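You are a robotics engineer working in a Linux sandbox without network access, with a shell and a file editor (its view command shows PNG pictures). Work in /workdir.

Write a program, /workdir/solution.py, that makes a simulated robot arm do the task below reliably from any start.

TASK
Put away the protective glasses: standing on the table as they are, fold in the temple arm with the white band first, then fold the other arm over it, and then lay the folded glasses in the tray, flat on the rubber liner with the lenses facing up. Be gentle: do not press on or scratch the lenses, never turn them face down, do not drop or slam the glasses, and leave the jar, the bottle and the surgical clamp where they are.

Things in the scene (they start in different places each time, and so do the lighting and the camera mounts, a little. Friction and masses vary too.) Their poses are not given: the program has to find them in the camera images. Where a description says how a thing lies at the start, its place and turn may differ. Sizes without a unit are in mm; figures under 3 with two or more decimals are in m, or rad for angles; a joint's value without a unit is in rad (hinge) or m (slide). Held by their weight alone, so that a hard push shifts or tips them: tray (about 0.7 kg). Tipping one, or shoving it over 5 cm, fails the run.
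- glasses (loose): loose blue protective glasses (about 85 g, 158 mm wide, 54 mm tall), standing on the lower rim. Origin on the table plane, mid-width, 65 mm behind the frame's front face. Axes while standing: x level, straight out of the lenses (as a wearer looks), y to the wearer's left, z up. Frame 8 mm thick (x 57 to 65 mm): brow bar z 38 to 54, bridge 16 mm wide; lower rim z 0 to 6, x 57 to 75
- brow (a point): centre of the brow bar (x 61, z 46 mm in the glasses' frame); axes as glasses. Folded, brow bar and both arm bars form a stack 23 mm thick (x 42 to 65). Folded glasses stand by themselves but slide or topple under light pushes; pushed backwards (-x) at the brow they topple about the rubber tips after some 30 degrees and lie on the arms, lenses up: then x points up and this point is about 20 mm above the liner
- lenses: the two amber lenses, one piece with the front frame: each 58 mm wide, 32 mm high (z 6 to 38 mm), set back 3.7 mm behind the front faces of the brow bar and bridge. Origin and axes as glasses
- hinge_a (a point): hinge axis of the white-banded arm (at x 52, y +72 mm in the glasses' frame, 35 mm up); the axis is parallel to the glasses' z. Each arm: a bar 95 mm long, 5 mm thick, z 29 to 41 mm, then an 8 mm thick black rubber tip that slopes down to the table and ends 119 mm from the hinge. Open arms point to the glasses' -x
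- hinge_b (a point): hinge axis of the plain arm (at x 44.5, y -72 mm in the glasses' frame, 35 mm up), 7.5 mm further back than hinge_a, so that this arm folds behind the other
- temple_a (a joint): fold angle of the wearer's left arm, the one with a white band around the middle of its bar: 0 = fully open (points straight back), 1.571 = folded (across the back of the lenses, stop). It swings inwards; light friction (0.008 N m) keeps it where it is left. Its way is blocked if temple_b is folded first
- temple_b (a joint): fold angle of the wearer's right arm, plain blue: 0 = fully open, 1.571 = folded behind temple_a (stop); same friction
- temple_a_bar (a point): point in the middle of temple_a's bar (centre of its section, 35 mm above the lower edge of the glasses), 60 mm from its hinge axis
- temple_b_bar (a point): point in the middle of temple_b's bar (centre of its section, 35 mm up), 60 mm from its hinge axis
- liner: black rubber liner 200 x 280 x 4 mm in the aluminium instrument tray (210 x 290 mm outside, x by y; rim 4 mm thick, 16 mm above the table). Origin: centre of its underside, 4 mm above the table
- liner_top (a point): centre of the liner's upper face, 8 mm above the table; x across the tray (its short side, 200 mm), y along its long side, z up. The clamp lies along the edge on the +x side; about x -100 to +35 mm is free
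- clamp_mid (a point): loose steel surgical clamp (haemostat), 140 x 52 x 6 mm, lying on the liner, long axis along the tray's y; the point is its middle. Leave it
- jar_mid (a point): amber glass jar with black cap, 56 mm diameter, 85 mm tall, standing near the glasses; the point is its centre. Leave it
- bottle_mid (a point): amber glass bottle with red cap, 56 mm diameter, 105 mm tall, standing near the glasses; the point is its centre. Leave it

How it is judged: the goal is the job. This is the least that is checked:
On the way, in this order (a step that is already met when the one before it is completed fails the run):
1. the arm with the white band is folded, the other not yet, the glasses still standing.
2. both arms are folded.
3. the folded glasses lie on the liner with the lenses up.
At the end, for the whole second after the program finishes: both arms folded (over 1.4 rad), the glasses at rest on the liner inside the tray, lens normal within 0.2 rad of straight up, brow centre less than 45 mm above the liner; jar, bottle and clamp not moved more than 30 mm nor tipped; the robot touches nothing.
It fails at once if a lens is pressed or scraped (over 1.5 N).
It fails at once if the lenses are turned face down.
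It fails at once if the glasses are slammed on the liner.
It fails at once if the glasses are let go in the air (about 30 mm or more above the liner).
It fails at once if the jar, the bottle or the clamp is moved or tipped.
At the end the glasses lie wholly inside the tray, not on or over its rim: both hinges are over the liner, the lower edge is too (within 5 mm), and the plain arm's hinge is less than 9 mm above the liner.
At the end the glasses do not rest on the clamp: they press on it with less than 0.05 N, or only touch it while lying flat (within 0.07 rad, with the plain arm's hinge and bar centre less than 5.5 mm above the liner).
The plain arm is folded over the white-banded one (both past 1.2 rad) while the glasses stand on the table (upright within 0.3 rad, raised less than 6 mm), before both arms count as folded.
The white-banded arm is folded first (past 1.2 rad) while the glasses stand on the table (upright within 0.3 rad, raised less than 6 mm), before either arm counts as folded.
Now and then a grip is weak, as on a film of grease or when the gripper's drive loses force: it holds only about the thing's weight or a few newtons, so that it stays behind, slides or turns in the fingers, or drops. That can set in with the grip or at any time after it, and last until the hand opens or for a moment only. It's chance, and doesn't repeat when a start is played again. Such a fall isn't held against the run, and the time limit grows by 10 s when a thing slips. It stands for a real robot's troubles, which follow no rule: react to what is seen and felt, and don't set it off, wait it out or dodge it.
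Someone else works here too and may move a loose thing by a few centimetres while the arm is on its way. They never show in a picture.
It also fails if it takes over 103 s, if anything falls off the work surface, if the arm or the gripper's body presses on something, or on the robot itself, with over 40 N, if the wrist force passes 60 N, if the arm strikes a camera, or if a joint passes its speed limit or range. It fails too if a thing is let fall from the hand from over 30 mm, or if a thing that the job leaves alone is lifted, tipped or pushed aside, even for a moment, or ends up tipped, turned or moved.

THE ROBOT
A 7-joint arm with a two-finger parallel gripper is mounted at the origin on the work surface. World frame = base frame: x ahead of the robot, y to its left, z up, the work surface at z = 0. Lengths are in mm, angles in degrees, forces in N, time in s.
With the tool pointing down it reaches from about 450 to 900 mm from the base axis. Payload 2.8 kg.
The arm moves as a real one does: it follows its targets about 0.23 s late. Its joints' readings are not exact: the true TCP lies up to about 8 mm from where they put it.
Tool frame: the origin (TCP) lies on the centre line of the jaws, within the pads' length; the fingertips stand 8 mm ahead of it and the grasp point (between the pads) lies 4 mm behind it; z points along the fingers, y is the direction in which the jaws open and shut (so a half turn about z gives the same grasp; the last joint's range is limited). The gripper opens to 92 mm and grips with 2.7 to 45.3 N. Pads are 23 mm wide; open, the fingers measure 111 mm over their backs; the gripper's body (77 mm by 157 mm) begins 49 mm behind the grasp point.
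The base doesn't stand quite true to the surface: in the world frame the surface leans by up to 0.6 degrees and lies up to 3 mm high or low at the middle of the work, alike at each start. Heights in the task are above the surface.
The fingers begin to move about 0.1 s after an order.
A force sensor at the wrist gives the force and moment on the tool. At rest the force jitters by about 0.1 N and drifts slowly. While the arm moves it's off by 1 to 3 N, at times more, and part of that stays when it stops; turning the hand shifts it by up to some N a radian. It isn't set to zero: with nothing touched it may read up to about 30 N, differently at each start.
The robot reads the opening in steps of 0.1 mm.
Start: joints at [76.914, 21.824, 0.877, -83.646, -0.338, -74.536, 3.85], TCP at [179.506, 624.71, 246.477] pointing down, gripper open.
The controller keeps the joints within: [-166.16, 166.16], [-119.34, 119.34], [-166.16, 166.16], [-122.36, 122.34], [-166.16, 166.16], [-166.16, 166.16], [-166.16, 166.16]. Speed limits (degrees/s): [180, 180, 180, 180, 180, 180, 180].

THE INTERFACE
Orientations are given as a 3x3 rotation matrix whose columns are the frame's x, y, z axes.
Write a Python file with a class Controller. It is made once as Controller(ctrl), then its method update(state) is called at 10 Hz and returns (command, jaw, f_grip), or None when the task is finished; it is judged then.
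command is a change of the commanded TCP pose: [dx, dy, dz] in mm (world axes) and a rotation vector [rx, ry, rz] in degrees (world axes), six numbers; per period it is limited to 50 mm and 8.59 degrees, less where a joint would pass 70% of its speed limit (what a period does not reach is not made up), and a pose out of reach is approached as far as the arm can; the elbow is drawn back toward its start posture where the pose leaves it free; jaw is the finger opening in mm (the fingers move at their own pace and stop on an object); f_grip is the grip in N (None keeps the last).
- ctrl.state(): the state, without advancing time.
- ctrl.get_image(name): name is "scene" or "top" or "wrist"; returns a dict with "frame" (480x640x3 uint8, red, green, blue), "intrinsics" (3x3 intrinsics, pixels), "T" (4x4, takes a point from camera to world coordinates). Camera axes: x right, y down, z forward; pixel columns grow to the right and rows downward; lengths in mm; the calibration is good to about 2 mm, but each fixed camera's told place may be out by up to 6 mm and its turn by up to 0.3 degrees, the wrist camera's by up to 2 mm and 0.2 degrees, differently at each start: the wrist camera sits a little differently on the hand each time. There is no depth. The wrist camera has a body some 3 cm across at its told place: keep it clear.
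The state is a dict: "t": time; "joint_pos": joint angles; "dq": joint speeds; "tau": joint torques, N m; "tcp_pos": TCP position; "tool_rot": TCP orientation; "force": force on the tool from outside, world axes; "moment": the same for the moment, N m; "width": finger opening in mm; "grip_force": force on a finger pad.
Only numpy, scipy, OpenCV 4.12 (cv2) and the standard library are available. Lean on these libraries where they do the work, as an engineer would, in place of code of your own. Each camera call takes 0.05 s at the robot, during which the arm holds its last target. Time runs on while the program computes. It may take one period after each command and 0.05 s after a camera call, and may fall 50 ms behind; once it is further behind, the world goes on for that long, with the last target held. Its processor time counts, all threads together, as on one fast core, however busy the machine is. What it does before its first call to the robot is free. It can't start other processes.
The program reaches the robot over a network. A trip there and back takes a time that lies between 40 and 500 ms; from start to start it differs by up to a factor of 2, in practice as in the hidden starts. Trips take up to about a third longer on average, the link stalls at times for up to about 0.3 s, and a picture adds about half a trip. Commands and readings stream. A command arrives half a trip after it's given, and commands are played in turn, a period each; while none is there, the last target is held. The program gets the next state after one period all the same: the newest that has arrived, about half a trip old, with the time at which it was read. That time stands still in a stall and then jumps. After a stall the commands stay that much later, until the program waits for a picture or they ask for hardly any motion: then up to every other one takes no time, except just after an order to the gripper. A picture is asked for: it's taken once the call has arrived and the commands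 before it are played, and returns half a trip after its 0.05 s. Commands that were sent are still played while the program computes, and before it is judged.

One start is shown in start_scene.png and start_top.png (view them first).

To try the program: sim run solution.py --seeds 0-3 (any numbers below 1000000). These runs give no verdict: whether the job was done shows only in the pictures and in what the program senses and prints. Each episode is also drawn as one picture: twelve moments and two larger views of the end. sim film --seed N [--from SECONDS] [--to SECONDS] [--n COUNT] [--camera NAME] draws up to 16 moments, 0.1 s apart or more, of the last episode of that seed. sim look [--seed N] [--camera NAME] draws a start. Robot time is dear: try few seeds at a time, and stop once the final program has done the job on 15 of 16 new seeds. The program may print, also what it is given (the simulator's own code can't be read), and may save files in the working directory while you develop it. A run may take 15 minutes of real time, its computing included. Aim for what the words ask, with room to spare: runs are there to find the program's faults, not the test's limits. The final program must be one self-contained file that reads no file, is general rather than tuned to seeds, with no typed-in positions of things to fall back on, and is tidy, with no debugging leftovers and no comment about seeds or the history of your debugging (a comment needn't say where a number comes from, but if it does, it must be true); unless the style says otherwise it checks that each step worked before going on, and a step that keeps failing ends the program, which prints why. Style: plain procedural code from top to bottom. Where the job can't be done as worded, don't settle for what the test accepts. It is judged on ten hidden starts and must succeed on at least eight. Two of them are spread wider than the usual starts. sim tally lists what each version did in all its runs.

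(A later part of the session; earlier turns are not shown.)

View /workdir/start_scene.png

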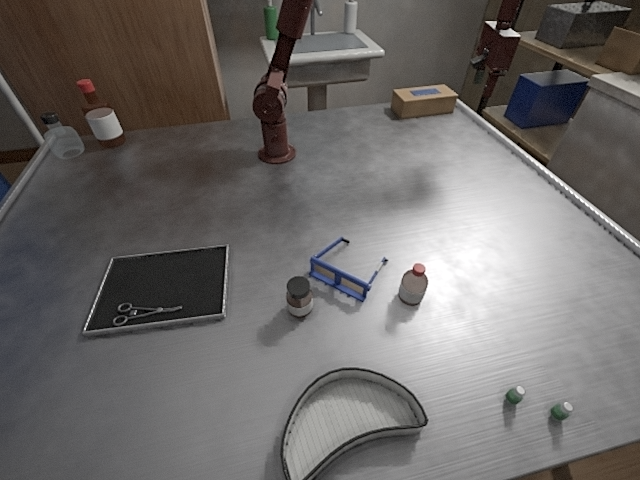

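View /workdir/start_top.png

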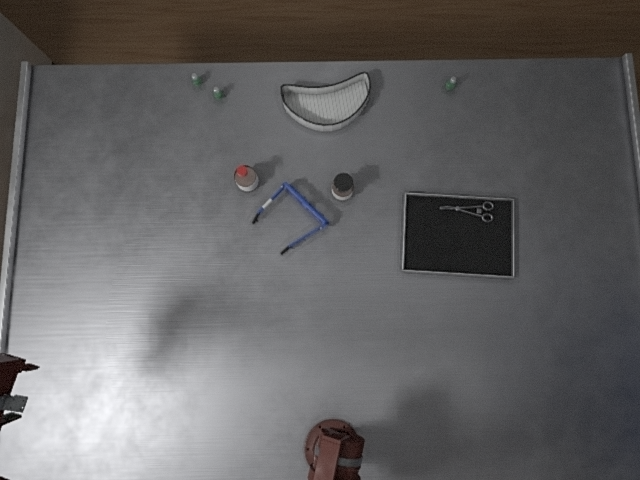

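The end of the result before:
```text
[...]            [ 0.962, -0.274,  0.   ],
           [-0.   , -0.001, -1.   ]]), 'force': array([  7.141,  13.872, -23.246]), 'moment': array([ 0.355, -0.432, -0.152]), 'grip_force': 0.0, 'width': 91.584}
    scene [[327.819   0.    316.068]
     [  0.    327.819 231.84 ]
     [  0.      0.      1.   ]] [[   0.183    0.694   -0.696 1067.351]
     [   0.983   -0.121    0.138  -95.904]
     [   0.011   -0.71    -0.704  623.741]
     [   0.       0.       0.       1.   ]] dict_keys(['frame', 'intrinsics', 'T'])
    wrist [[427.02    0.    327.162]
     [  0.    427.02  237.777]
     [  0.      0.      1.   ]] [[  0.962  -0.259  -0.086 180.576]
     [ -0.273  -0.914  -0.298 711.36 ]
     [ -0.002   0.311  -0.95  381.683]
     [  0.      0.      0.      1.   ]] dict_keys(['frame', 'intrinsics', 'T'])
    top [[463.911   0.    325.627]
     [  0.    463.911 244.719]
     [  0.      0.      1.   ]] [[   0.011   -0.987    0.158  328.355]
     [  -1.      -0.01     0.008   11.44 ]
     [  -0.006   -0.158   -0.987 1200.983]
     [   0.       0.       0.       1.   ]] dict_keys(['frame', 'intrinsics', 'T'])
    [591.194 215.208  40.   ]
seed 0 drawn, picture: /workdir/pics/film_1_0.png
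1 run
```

```bash
cd /workdir; cat > dev/v.py <<'E'
import pickle,cv2,numpy as np
np.set_printoptions(precision=3,suppress=True,linewidth=150)
log,im=pickle.load(open('log/explore.pkl','rb'))
W=[i for i in im if i[0]=='wrist']
for n,i,st in W:
    H=np.eye(4);H[:3,:3]=st['tool_rot'];H[:3,3]=st['tcp_pos']
    print(st['t'],(np.linalg.inv(H)@i['T'])[:3].ravel())
f=[i[1]['frame'][...,::-1] for i in W[1:7]]
cv2.imwrite('m.png',np.vstack([np.hstack(f[:3]),np.hstack(f[3:])]))
f=[cv2.resize(i[1]['frame'][20:340,230:550,::-1],None,fx=2,fy=2,interpolation=cv2.INTER_CUBIC) for i in im if i[0]=='scene'][1:7]
cv2.imwrite('m2.png',np.vstack([np.hstack(f[:3]),np.hstack(f[3:])]))
for st,p,R,j in log[::2]: print(round(st['t'],2),p,st['tcp_pos']-p,st['force'],j,round(st['width'],1),round(st['grip_force'],1))
E
python3 dev/v.py
```

View /workdir/m.png

View /workdir/m2.png

View /workdir/pics/film_1_0.png

```text
0.3833 [   0.      -0.951   -0.311   83.463    1.       0.001   -0.001  -20.119    0.001   -0.311    0.951 -135.283]
5.1583 [   0.      -0.951   -0.311   83.487    1.       0.001   -0.001  -20.134    0.001   -0.311    0.951 -135.324]
7.5917 [   0.      -0.951   -0.311   83.473    1.       0.001   -0.001  -20.156    0.001   -0.311    0.951 -135.252]
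11.3583 [   0.      -0.951   -0.311   83.477    1.       0.001   -0.001  -20.161    0.001   -0.311    0.951 -135.304]
15.0833 [   0.      -0.951   -0.311   83.459    1.       0.001   -0.001  -20.168    0.001   -0.311    0.951 -135.28 ]
18.8417 [   0.      -0.951   -0.311   83.467    1.       0.001   -0.001  -20.184    0.001   -0.311    0.951 -135.348]
21.8083 [   0.      -0.951   -0.311   83.503    1.       0.001   -0.001  -20.163    0.001   -0.311    0.951 -135.297]
26.15 [   0.001   -0.95    -0.311   83.532    1.       0.001   -0.     -20.282    0.001   -0.311    0.95  -135.2  ]
0.0 [178.222 624.315 246.256] [-1.265  1.253  0.08 ] [  7.141  13.872 -23.246] 92 91.6 0.0
0.79 [187.844 614.783 245.645] [-10.842  10.78    0.743] [  6.972  13.822 -23.394] 92 91.6 0.0
1.01 [205.809 596.986 244.503] [-27.03   27.897   3.18 ] [  7.061  14.482 -23.45 ] 92 91.6 0.0
1.2 [230.782 572.247 242.915] [-42.668  44.272   3.967] [  7.387  14.811 -23.632] 92 91.6 0.0
1.39 [261.428 541.887 240.966] [-57.687  59.269   4.377] [  6.891  14.859 -23.707] 92 91.6 0.0
1.61 [296.413 507.23  238.742] [-68.24   69.982   4.908] [  7.089  15.236 -22.737] 92 91.6 0.0
1.81 [334.4   469.598 236.327] [-77.182  79.146   5.468] [  6.89   14.587 -24.008] 92 91.6 0.0
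2.01 [374.057 430.313 233.805] [-83.036  85.237   5.815] [  7.992  13.414 -23.211] 92 91.6 0.0
2.2 [414.047 390.697 231.263] [-87.504  89.891   6.054] [  6.438  13.472 -23.183] 92 91.6 0.0
2.41 [453.036 352.073 228.784] [-85.837  88.34    5.905] [  8.623  13.651 -23.6  ] 92 91.6 0.0
2.61 [489.689 315.763 226.454] [-82.94   85.094   7.285] [  7.914  13.124 -23.523] 92 91.6 0.0
2.81 [522.672 283.089 224.357] [-78.418  77.59    5.419] [  8.558  13.209 -23.81 ] 92 91.6 0.0
2.99 [550.648 255.374 222.578] [-72.442  71.583   5.053] [  8.265  11.715 -23.112] 92 91.6 0.0
3.2 [572.284 233.941 221.202] [-58.632  57.934   4.221] [  8.163  12.364 -23.498] 92 91.6 0.0
3.41 [586.244 220.111 220.315] [-42.299  41.32    3.195] [  7.889  12.39  -22.961] 92 91.6 0.0
3.61 [591.194 215.208 220.   ] [-23.272  21.941   2.354] [  8.609  12.968 -24.677] 92 91.6 0.0
3.81 [591.194 215.208 220.   ] [-6.589  6.07   0.956] [  9.096  12.296 -23.662] 92 91.6 0.0
4.01 [591.194 215.208 220.   ] [0.345 0.836 0.189] [  8.733  12.899 -23.361] 92 91.6 0.0
4.2 [591.194 215.208 220.   ] [ 2.061  0.11  -0.568] [  8.818  12.498 -23.148] 92 91.6 0.0
4.41 [591.194 215.208 220.   ] [ 2.467  2.256 -0.397] [  8.465  12.97  -23.551] 92 91.6 0.0
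4.61 [591.194 215.208 220.   ] [2.816 0.335 0.376] [  8.677  12.615 -23.272] 92 91.6 0.0
5.46 [591.194 215.208 199.259] [ 2.552 -0.86  20.885] [  8.609  12.4   -23.363] 92 91.6 0.0
5.66 [591.194 215.208 160.741] [ 2.642 -0.789 58.405] [  8.909  12.61  -23.012] 92 91.6 0.0
5.86 [591.194 215.208 140.   ] [ 2.973 -0.683 63.703] [  8.886  11.98  -22.707] 92 91.6 0.0
6.05 [591.194 215.208 140.   ] [ 2.759 -0.782 31.58 ] [  8.865  12.565 -23.122] 92 91.6 0.0
6.25 [591.194 215.208 140.   ] [ 2.392 -0.865  7.804] [  8.269  12.34  -23.439] 92 91.6 0.0
6.46 [591.194 215.208 140.   ] [ 2.664 -0.848  1.689] [  8.714  12.454 -23.291] 92 91.6 0.0
6.66 [591.194 215.208 140.   ] [ 2.609 -0.84   0.137] [  8.977  12.663 -23.09 ] 92 91.6 0.0
6.84 [591.194 215.208 140.   ] [ 2.476 -0.894 -0.91 ] [  8.702  12.585 -23.21 ] 92 91.6 0.0
7.06 [591.194 215.208 140.   ] [ 2.426 -0.919 -1.112] [  8.622  12.548 -23.151] 92 91.6 0.0
7.7 [591.194 215.208 140.   ] [ 2.551 -0.861  0.143] [  8.933  12.494 -23.316] 0 91.6 0.0
7.91 [591.194 215.208 140.   ] [ 2.545 -0.849  0.144] [  8.955  12.724 -23.176] 0 81.2 0.0
8.1 [591.194 215.208 140.   ] [ 2.523 -0.829  0.147] [  8.997  12.692 -23.058] 0 34.1 0.0
8.31 [591.194 215.208 140.   ] [ 1.95  -1.484  0.682] [  8.733  11.98  -23.273] 0 1.0 0.0
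8.48 [591.194 215.208 140.   ] [ 1.262 -1.906  0.768] [  8.768  11.665 -22.791] 0 0.5 0.0
8.69 [591.194 215.208 140.   ] [ 1.35  -1.869  0.797] [  8.798  11.215 -23.354] 0 0.5 0.0
8.9 [591.194 215.208 140.   ] [ 1.33  -1.853  0.751] [  8.859  10.339 -23.51 ] 0 0.5 0.0
9.1 [591.194 215.208 140.   ] [ 1.317 -1.834  0.716] [  8.171  10.28  -23.373] 0 0.5 0.0
9.3 [591.194 215.208 140.   ] [ 1.308 -1.811  0.691] [  8.172   9.826 -23.687] 0 0.5 0.0
9.45 [591.194 215.208 140.   ] [ 1.304 -1.801  0.68 ] [  8.169   9.938 -22.75 ] 0 0.5 0.0
9.7 [591.194 215.208 140.   ] [ 1.299 -1.771  0.675] [  7.863   9.696 -23.427] 0 0.5 0.0
9.9 [591.194 215.208 140.   ] [ 1.306 -1.783  0.674] [  6.995   9.868 -23.307] 0 0.5 0.0
10.09 [591.194 215.208 140.   ] [ 1.713 -1.367 -0.129] [  7.487   9.684 -23.081] 0 0.5 0.0
10.3 [591.194 215.208 140.   ] [ 2.558 -0.643 -0.627] [  7.466   9.249 -23.106] 0 0.5 0.0
10.49 [591.194 215.208 140.   ] [ 3.433 -0.334  0.596] [  7.353   9.485 -23.337] 0 0.5 0.0
10.69 [591.194 215.208 140.   ] [ 2.905 -0.686  0.364] [  7.504   9.502 -23.053] 0 0.5 0.0
10.9 [591.194 215.208 140.   ] [ 2.662 -0.827  0.23 ] [  7.422   9.596 -23.043] 0 0.5 0.0
11.55 [591.194 215.208 140.   ] [ 2.55  -0.843  0.139] [  7.378   9.655 -23.21 ] 0 0.5 0.0
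11.76 [591.194 215.208 140.   ] [ 2.523 -0.796  0.113] [  7.435   9.252 -23.029] 0 0.5 0.0
11.94 [591.194 215.208 140.   ] [ 2.524 -0.823  0.108] [  8.059   9.484 -23.342] 0 0.5 0.0
12.16 [591.194 215.208 140.   ] [ 2.531 -0.868  0.095] [  7.897   9.866 -23.728] 0 0.5 0.0
12.36 [591.194 215.208 140.   ] [ 2.535 -0.894  0.091] [  8.553  10.546 -23.66 ] 0 0.5 0.0
12.56 [591.194 215.208 140.   ] [ 2.536 -0.909  0.091] [  8.43   11.237 -23.258] 0 0.5 0.0
12.76 [591.194 215.208 140.   ] [ 2.545 -0.92   0.106] [  8.377  10.792 -22.962] 0 0.5 0.0
12.94 [591.194 215.208 140.   ] [ 2.556 -0.923  0.135] [  8.903  10.918 -23.26 ] 0 0.5 0.0
13.15 [591.194 215.208 140.   ] [ 2.568 -0.936  0.162] [  9.486  11.42  -23.358] 0 0.5 0.0
13.36 [591.194 215.208 140.   ] [ 2.579 -0.94   0.192] [  9.339  11.968 -23.377] 0 0.5 0.0
13.55 [591.194 215.208 140.   ] [ 2.593 -0.947  0.212] [  8.72   12.703 -23.302] 0 0.5 0.0
13.76 [591.194 215.208 140.   ] [ 2.599 -0.946  0.22 ] [  8.966  12.443 -23.312] 0 0.5 0.0
13.96 [591.194 215.208 140.   ] [ 2.287 -1.48   0.26 ] [  8.241  12.587 -22.858] 0 0.5 0.0
14.16 [591.194 215.208 140.   ] [ 1.594 -1.597  0.35 ] [  8.692  12.751 -23.287] 0 0.5 0.0
14.36 [591.194 215.208 140.   ] [ 2.134 -1.057  0.686] [  8.664  12.485 -23.281] 0 0.5 0.0
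14.56 [591.194 215.208 140.   ] [ 2.374 -0.854  0.295] [  8.709  12.305 -23.153] 0 0.5 0.0
15.18 [591.194 215.208 140.   ] [ 2.544 -0.846  0.129] [  8.698  12.421 -23.181] 40 0.5 0.0
15.37 [591.194 215.208 140.   ] [ 2.555 -0.872  0.138] [  8.715  12.336 -23.388] 40 10.9 0.0
15.57 [591.194 215.208 140.   ] [ 2.581 -0.867  0.133] [  8.726  11.991 -23.014] 40 39.3 0.0
15.76 [591.194 215.208 140.   ] [ 3.038 -0.157  0.003] [  9.324  12.799 -23.407] 40 40.0 0.0
15.97 [591.194 215.208 140.   ] [ 3.957  0.341 -0.527] [  8.516  13.38  -23.524] 40 40.0 0.0
16.18 [591.194 215.208 140.   ] [ 3.993  0.352 -0.777] [  8.205  12.987 -22.838] 40 40.0 0.0
16.38 [591.194 215.208 140.   ] [ 4.037  0.357 -0.792] [  7.45   12.978 -23.303] 40 40.0 0.0
16.58 [591.194 215.208 140.   ] [ 4.1    0.369 -0.794] [  6.933  13.873 -23.498] 40 40.0 0.0
16.78 [591.194 215.208 140.   ] [ 4.158  0.391 -0.786] [  6.635  14.1   -23.109] 40 40.0 0.0
16.98 [591.194 215.208 140.   ] [ 4.216  0.411 -0.779] [  6.782  14.012 -22.936] 40 40.0 0.0
17.17 [591.194 215.208 140.   ] [ 4.252  0.421 -0.773] [  6.047  14.164 -22.786] 40 40.0 0.0
17.38 [591.194 215.208 140.   ] [ 4.26   0.416 -0.766] [  5.84   13.611 -23.601] 40 40.0 0.0
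17.58 [591.194 215.208 140.   ] [ 3.69  -0.434 -0.675] [  5.761  14.016 -23.606] 40 40.0 0.0
17.77 [591.194 215.208 140.   ] [ 2.552 -1.04  -0.554] [  5.661  14.219 -23.368] 40 40.0 0.0
17.98 [591.194 215.208 140.   ] [ 1.434 -1.378 -0.484] [  5.581  14.114 -23.242] 40 40.0 0.0
18.19 [591.194 215.208 140.   ] [ 2.149 -1.03   1.128] [  5.62   13.661 -23.441] 40 40.0 0.0
18.38 [593.218 212.466 140.764] [0.357 1.827 0.469] [  5.796  13.895 -23.096] 92 40.0 0.0
19.04 [607.71  192.826 146.24 ] [-13.972  21.512  -6.11 ] [  5.729  13.806 -23.279] 92 40.0 0.0
19.25 [632.366 159.413 155.556] [-34.825  51.804 -15.059] [  4.932  14.192 -23.26 ] 92 76.2 0.0
19.43 [662.669 118.348 167.004] [-56.167  79.743 -22.769] [  5.394  14.453 -23.93 ] 92 91.2 0.0
19.65 [694.1    75.753 178.88 ] [-62.733  89.687 -25.554] [  6.011  15.187 -23.089] 92 91.6 0.0
19.85 [722.144  37.749 189.476] [-61.744  89.083 -25.616] [  5.476  13.231 -24.292] 92 91.6 0.0
20.05 [742.283  10.457 197.084] [-51.068  74.862 -21.824] [  6.283  13.005 -24.327] 92 91.6 0.0
20.24 [750.   0. 200.] [-31.875  48.118 -13.537] [  6.015  13.717 -23.346] 92 91.6 0.0
20.45 [750.   0. 200.] [-10.091  14.99   -2.995] [  6.462  14.41  -23.12 ] 92 91.6 0.0
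20.64 [750.   0. 200.] [-0.47   1.951  0.684] [  7.341  13.502 -23.216] 92 91.6 0.0
20.85 [750.   0. 200.] [ 2.003 -0.194  0.492] [  6.936  13.929 -22.59 ] 92 91.6 0.0
21.05 [750.   0. 200.] [2.429 1.688 0.219] [  6.728  13.936 -22.888] 92 91.6 0.0
21.25 [750.   0. 200.] [2.541 0.684 0.168] [  7.186  14.214 -22.724] 92 91.6 0.0
22.12 [746.795  -4.274 198.932] [5.727 3.276 1.174] [  7.181  14.306 -23.019] 92 91.6 0.0
22.15 [737.967 -16.043 195.989] [14.555 15.047  4.115] [  6.998  14.429 -23.076] 92 91.6 0.0
22.52 [724.702 -33.731 191.567] [26.088 30.208  6.921] [  7.336  14.385 -22.686] 92 91.6 0.0
22.73 [708.182 -55.757 186.061] [39.064 48.703  9.62 ] [  6.908  14.125 -22.312] 92 91.6 0.0
22.92 [689.591 -80.546 179.864] [49.974 62.374 13.069] [  7.116  14.6   -21.942] 92 91.6 0.0
23.12 [ 670.112 -106.518  173.371] [56.955 70.753 17.645] [  7.094  14.843 -22.294] 92 91.6 0.0
23.31 [ 650.929 -132.095  166.976] [60.776 75.639 19.012] [  6.978  14.159 -22.538] 92 91.6 0.0
23.53 [ 633.225 -155.7    161.075] [57.941 72.011 17.798] [  8.591  14.835 -23.452] 92 91.6 0.0
23.73 [ 618.184 -175.754  156.061] [54.491 67.654 16.566] [  8.176  13.626 -21.652] 92 91.6 0.0
23.92 [ 606.99 -190.68  152.33] [47.543 57.578 14.052] [  9.054  12.129 -23.049] 92 91.6 0.0
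24.06 [ 600.826 -198.899  150.275] [41.827 48.51  11.809] [  8.169  13.318 -23.489] 92 91.6 0.0
24.32 [ 600. -200.  150.] [22.241 22.12   5.459] [  8.497  12.273 -22.055] 92 91.6 0.0
24.5 [ 600. -200.  150.] [11.692  7.9    2.446] [  8.73   11.606 -23.022] 92 91.6 0.0
24.73 [ 600. -200.  150.] [4.988 1.144 0.626] [  7.99   12.169 -22.906] 92 91.6 0.0
24.93 [ 600. -200.  150.] [ 3.537 -0.098  0.473] [  8.923  12.253 -23.065] 92 91.6 0.0
25.12 [ 600. -200.  150.] [ 3.603 -0.652  0.404] [  8.941  12.    -23.167] 92 91.6 0.0
25.32 [ 600. -200.  150.] [ 3.152 -0.718 -1.021] [  8.764  12.264 -22.964] 92 91.6 0.0
```

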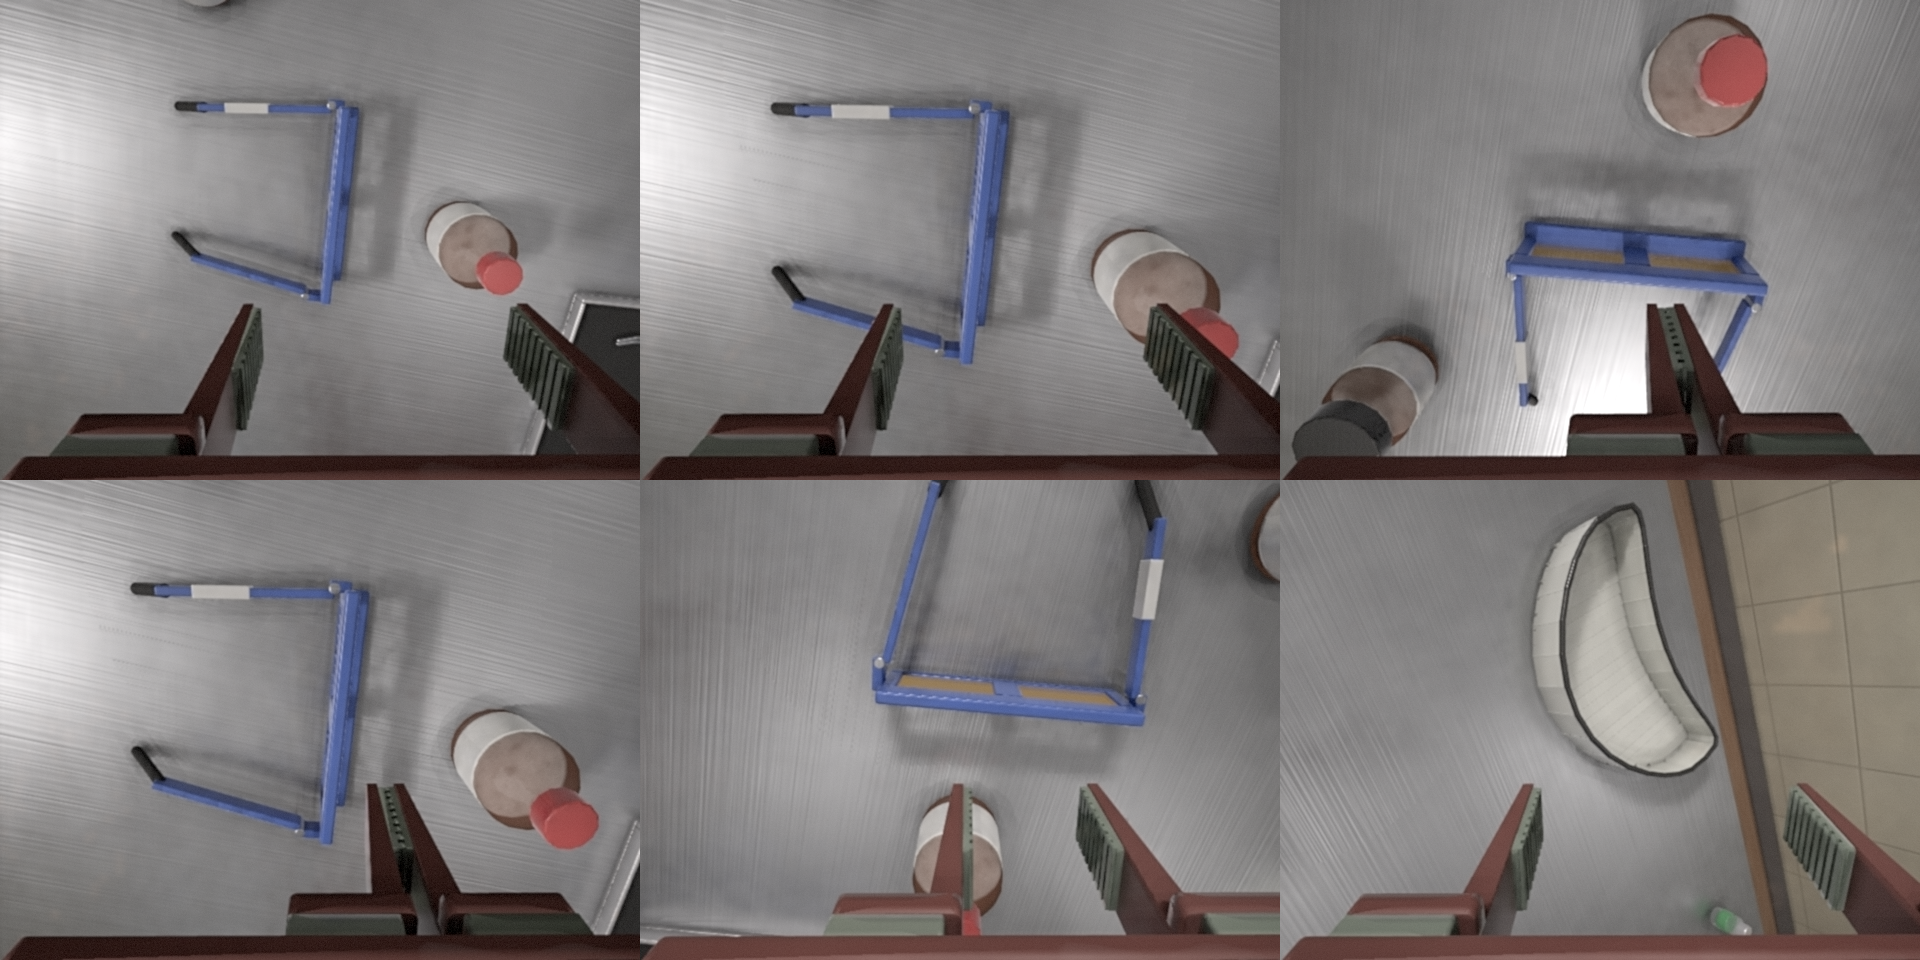

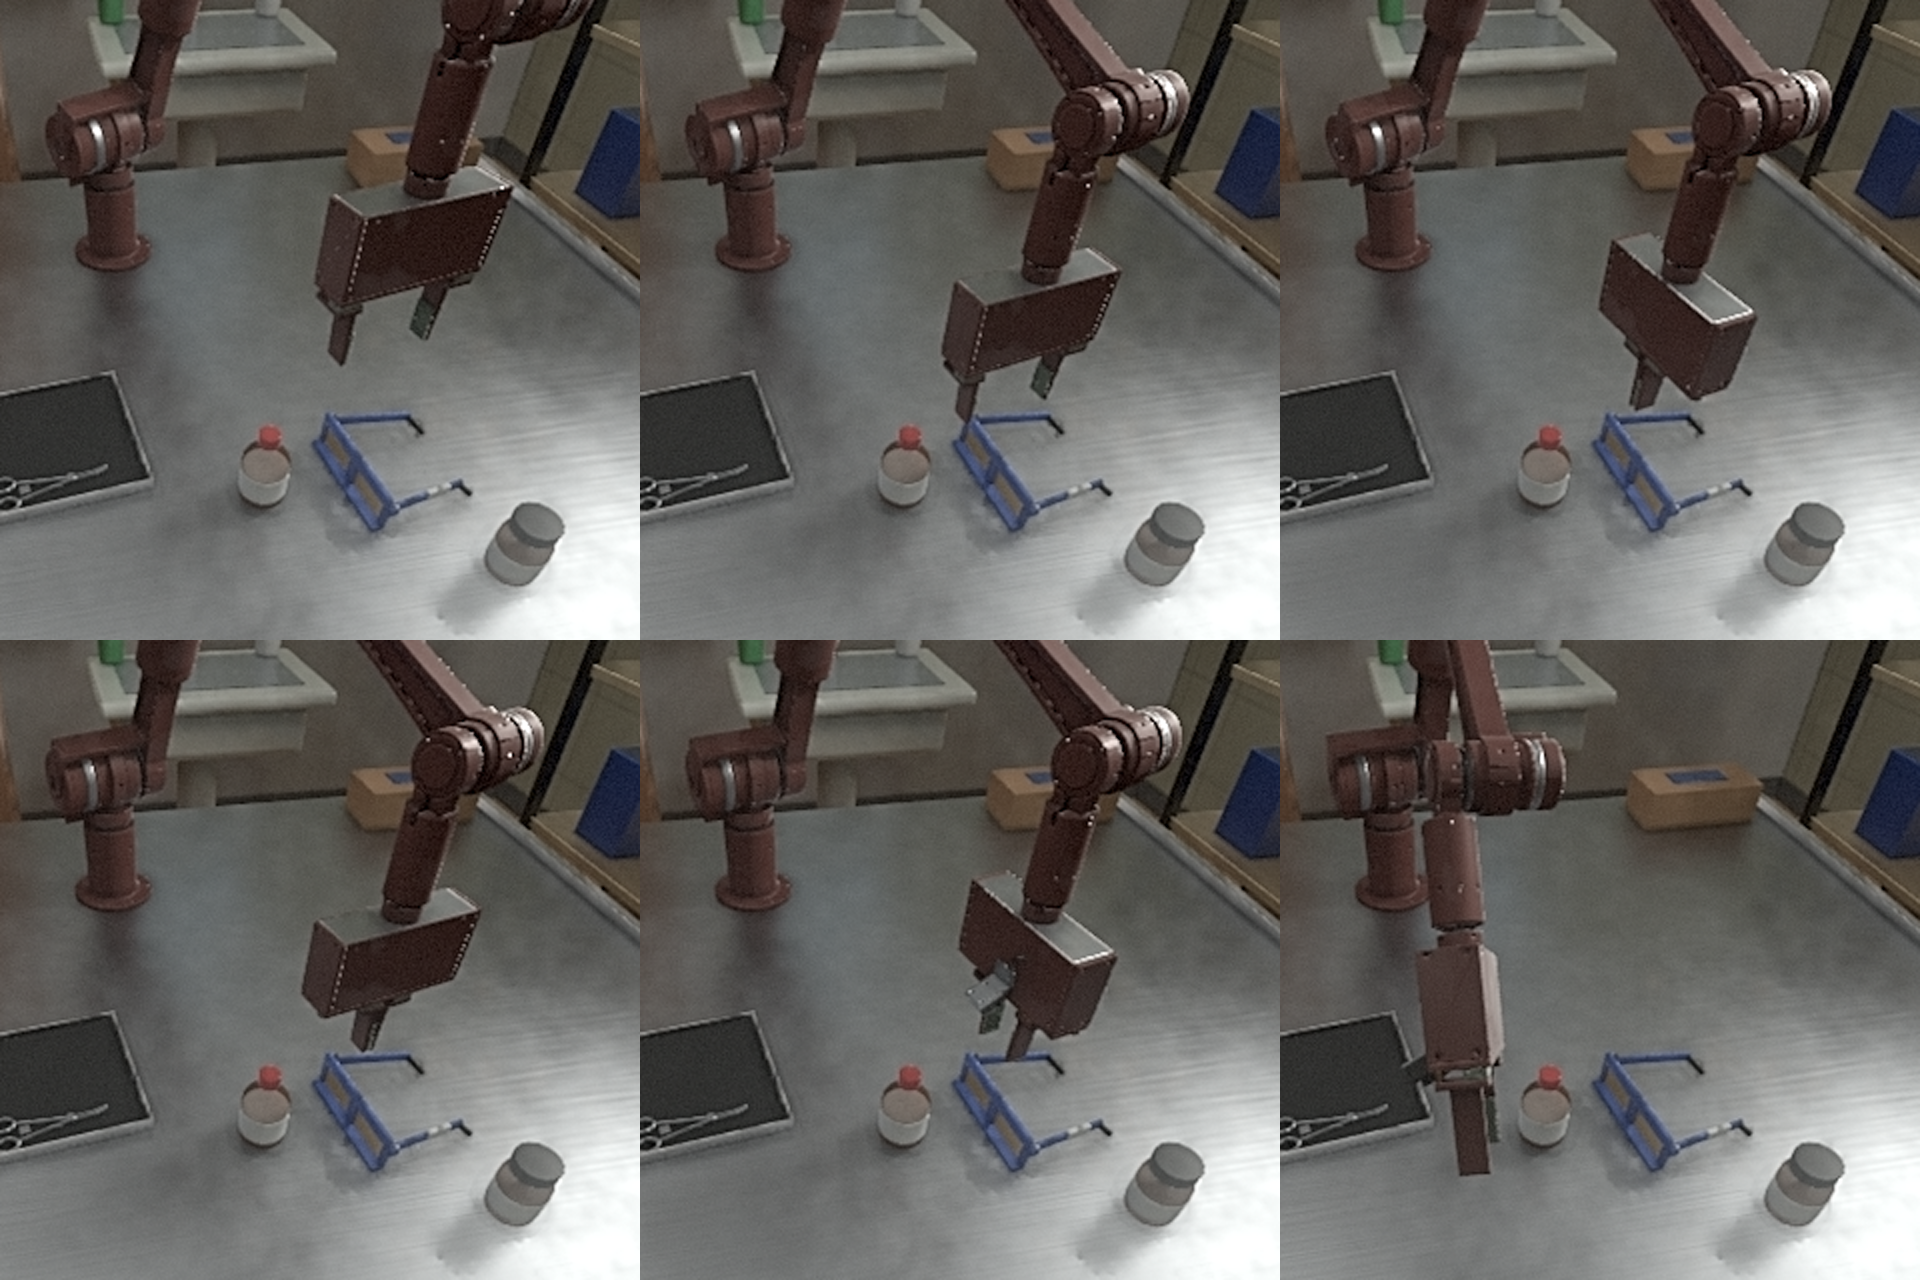

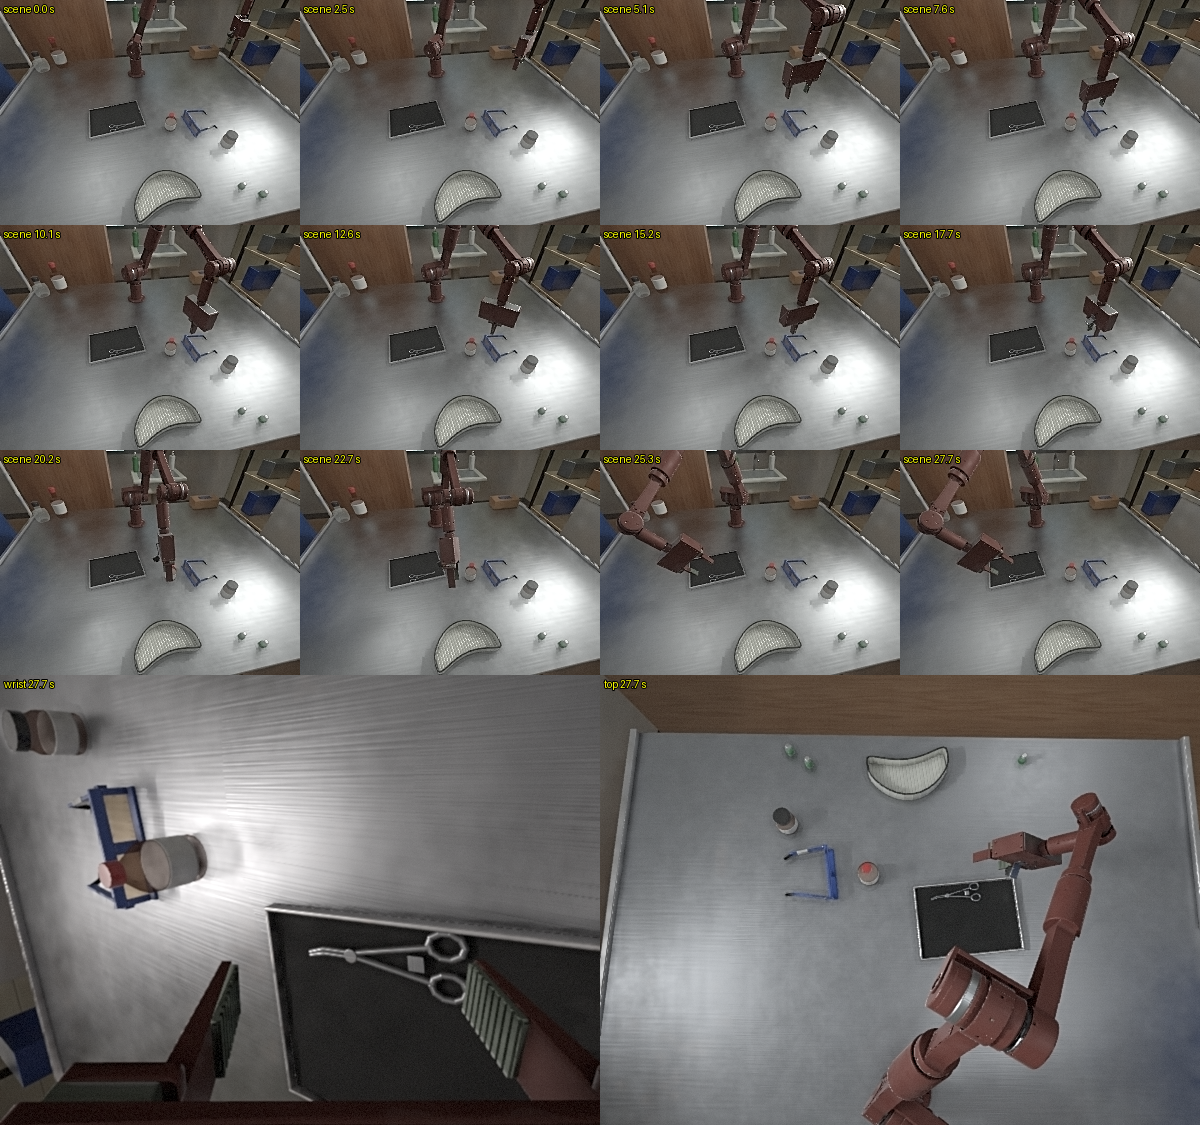

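```bash
cd /workdir; cat > dev/kin.py <<'E'
import pickle,cv2,numpy as np
from scipy.optimize import least_squares
from scipy.spatial.transform import Rotation as Rot
import itertools
np.set_printoptions(precision=3,suppress=True,linewidth=150)
log,im=pickle.load(open('log/explore.pkl','rb'))
Q=np.radians([l[0]['joint_pos'] for l in log]);P=np.array([l[0]['tcp_pos'] for l in log]);R=np.array([l[0]['tool_rot'] for l in log])
print(np.degrees(Q[::15]))
def rots(sg):
    A=Rot.identity(len(Q));out=[]
    for i in range(7):
        A=A*Rot.from_euler('zy'[i%2],sg[i]*Q[:,i]);out.append(A.as_matrix())
    return out
res=[]
for sg in itertools.product([1,-1],repeat=7):
    E=rots(sg)[-1].transpose(0,2,1)@R
    res.append((E.std(0).max(),sg,E.mean(0)))
res.sort(key=lambda r:r[0]);print(res[:3])
for r in res[:2]:
  Rs=rots(r[1])
  A=np.concatenate([np.tile(np.eye(3),(len(Q),1,1))[:,:,2:]]+[Rs[i][:,:,k:k+1] for i,k in ((0,0),(0,1),(1,2),(2,0),(2,1),(3,0),(3,2),(4,0),(4,1),(5,2),(5,0),(6,0),(6,1))],2).reshape(-1,14)
  x,e,_,_=np.linalg.lstsq(A,P.ravel(),rcond=None);print(x,np.abs(A@x-P.ravel()).max())
W=[i[1]['frame'][...,::-1] for i in im if i[0]=='wrist']
z=lambda a,f:cv2.resize(a,None,fx=f,fy=f,interpolation=cv2.INTER_CUBIC)
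cv2.imwrite('m.png',np.vstack([z(W[3][200:420,200:520],4),z(W[5][60:280,210:530],4)]))
cv2.imwrite('m2.png',np.vstack([z(W[2][280:480,0:640],2),z(W[4][280:480,0:640],2),z(W[7][40:240,0:320],4)]))
E
python3 dev/kin.py
```

View /workdir/m.png

View /workdir/m2.png

```text
[[  77.022   21.824    1.016  -83.651   -0.334  -74.534    3.937]
 [  67.673   16.161   -7.015  -92.719    2.04   -71.243    5.194]
 [  38.352   22.001  -15.548  -88.12     6.086  -70.678    4.426]
 [  30.566   22.603   -9.297  -87.332    3.806  -70.161    6.72 ]
 [  27.331   25.423   -4.969  -92.528    2.411  -62.157    7.747]
 [  32.736   26.804  -12.297  -91.477    6.263  -62.352   62.112]
 [  32.251   26.861  -11.598  -91.32     5.886  -62.39    95.173]
 [  23.775   24.585   -0.3    -93.352    0.152  -62.071   60.51 ]
 [  18.842   23.524    6.062  -94.617   -2.758  -62.037   11.729]
 [  18.431   23.796    6.664  -94.346   -2.969  -62.036   -9.022]
 [  13.704   23.064   12.65   -95.491   -5.543  -62.049  -75.439]
 [  16.649   21.678    4.842  -96.529   -3.192  -55.931  -76.971]
 [  10.013   19.64    -7.009 -102.233   -0.838  -18.374  -69.167]
 [   0.637   20.094   -3.82   -97.153   10.45   -36.151  -66.26 ]
 [ -29.725   35.813    0.567  -80.052   33.026  -85.991  -38.511]]
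[(np.float64(2.175218376612482e-16), (1, 1, 1, -1, 1, -1, 1), array([[-1., -0., -0.],
       [ 0., -1., -0.],
       [ 0., -0.,  1.]])), (np.float64(0.14970560833400154), (1, 1, 1, 1, -1, -1, -1), array([[ 0.992,  0.007, -0.031],
       [ 0.016, -0.987,  0.049],
       [-0.032, -0.047, -0.981]])), (np.float64(0.19875900998296592), (1, 1, 1, -1, -1, -1, 1), array([[-0.973,  0.011, -0.014],
       [-0.049, -0.971,  0.064],
       [-0.001,  0.074,  0.954]]))]
[210.55  -0.    67.09 487.67   0.   -67.88   0.   483.84   0.   -39.98 287.37   0.     0.     0.  ] 1.1368683772161603e-12
[ 237.063    6.374   54.856    3.752 1101.46   -36.689  461.429  531.751  -26.048  -60.567 -235.616  -70.26    -0.465    2.731] 20.144422454590114
```

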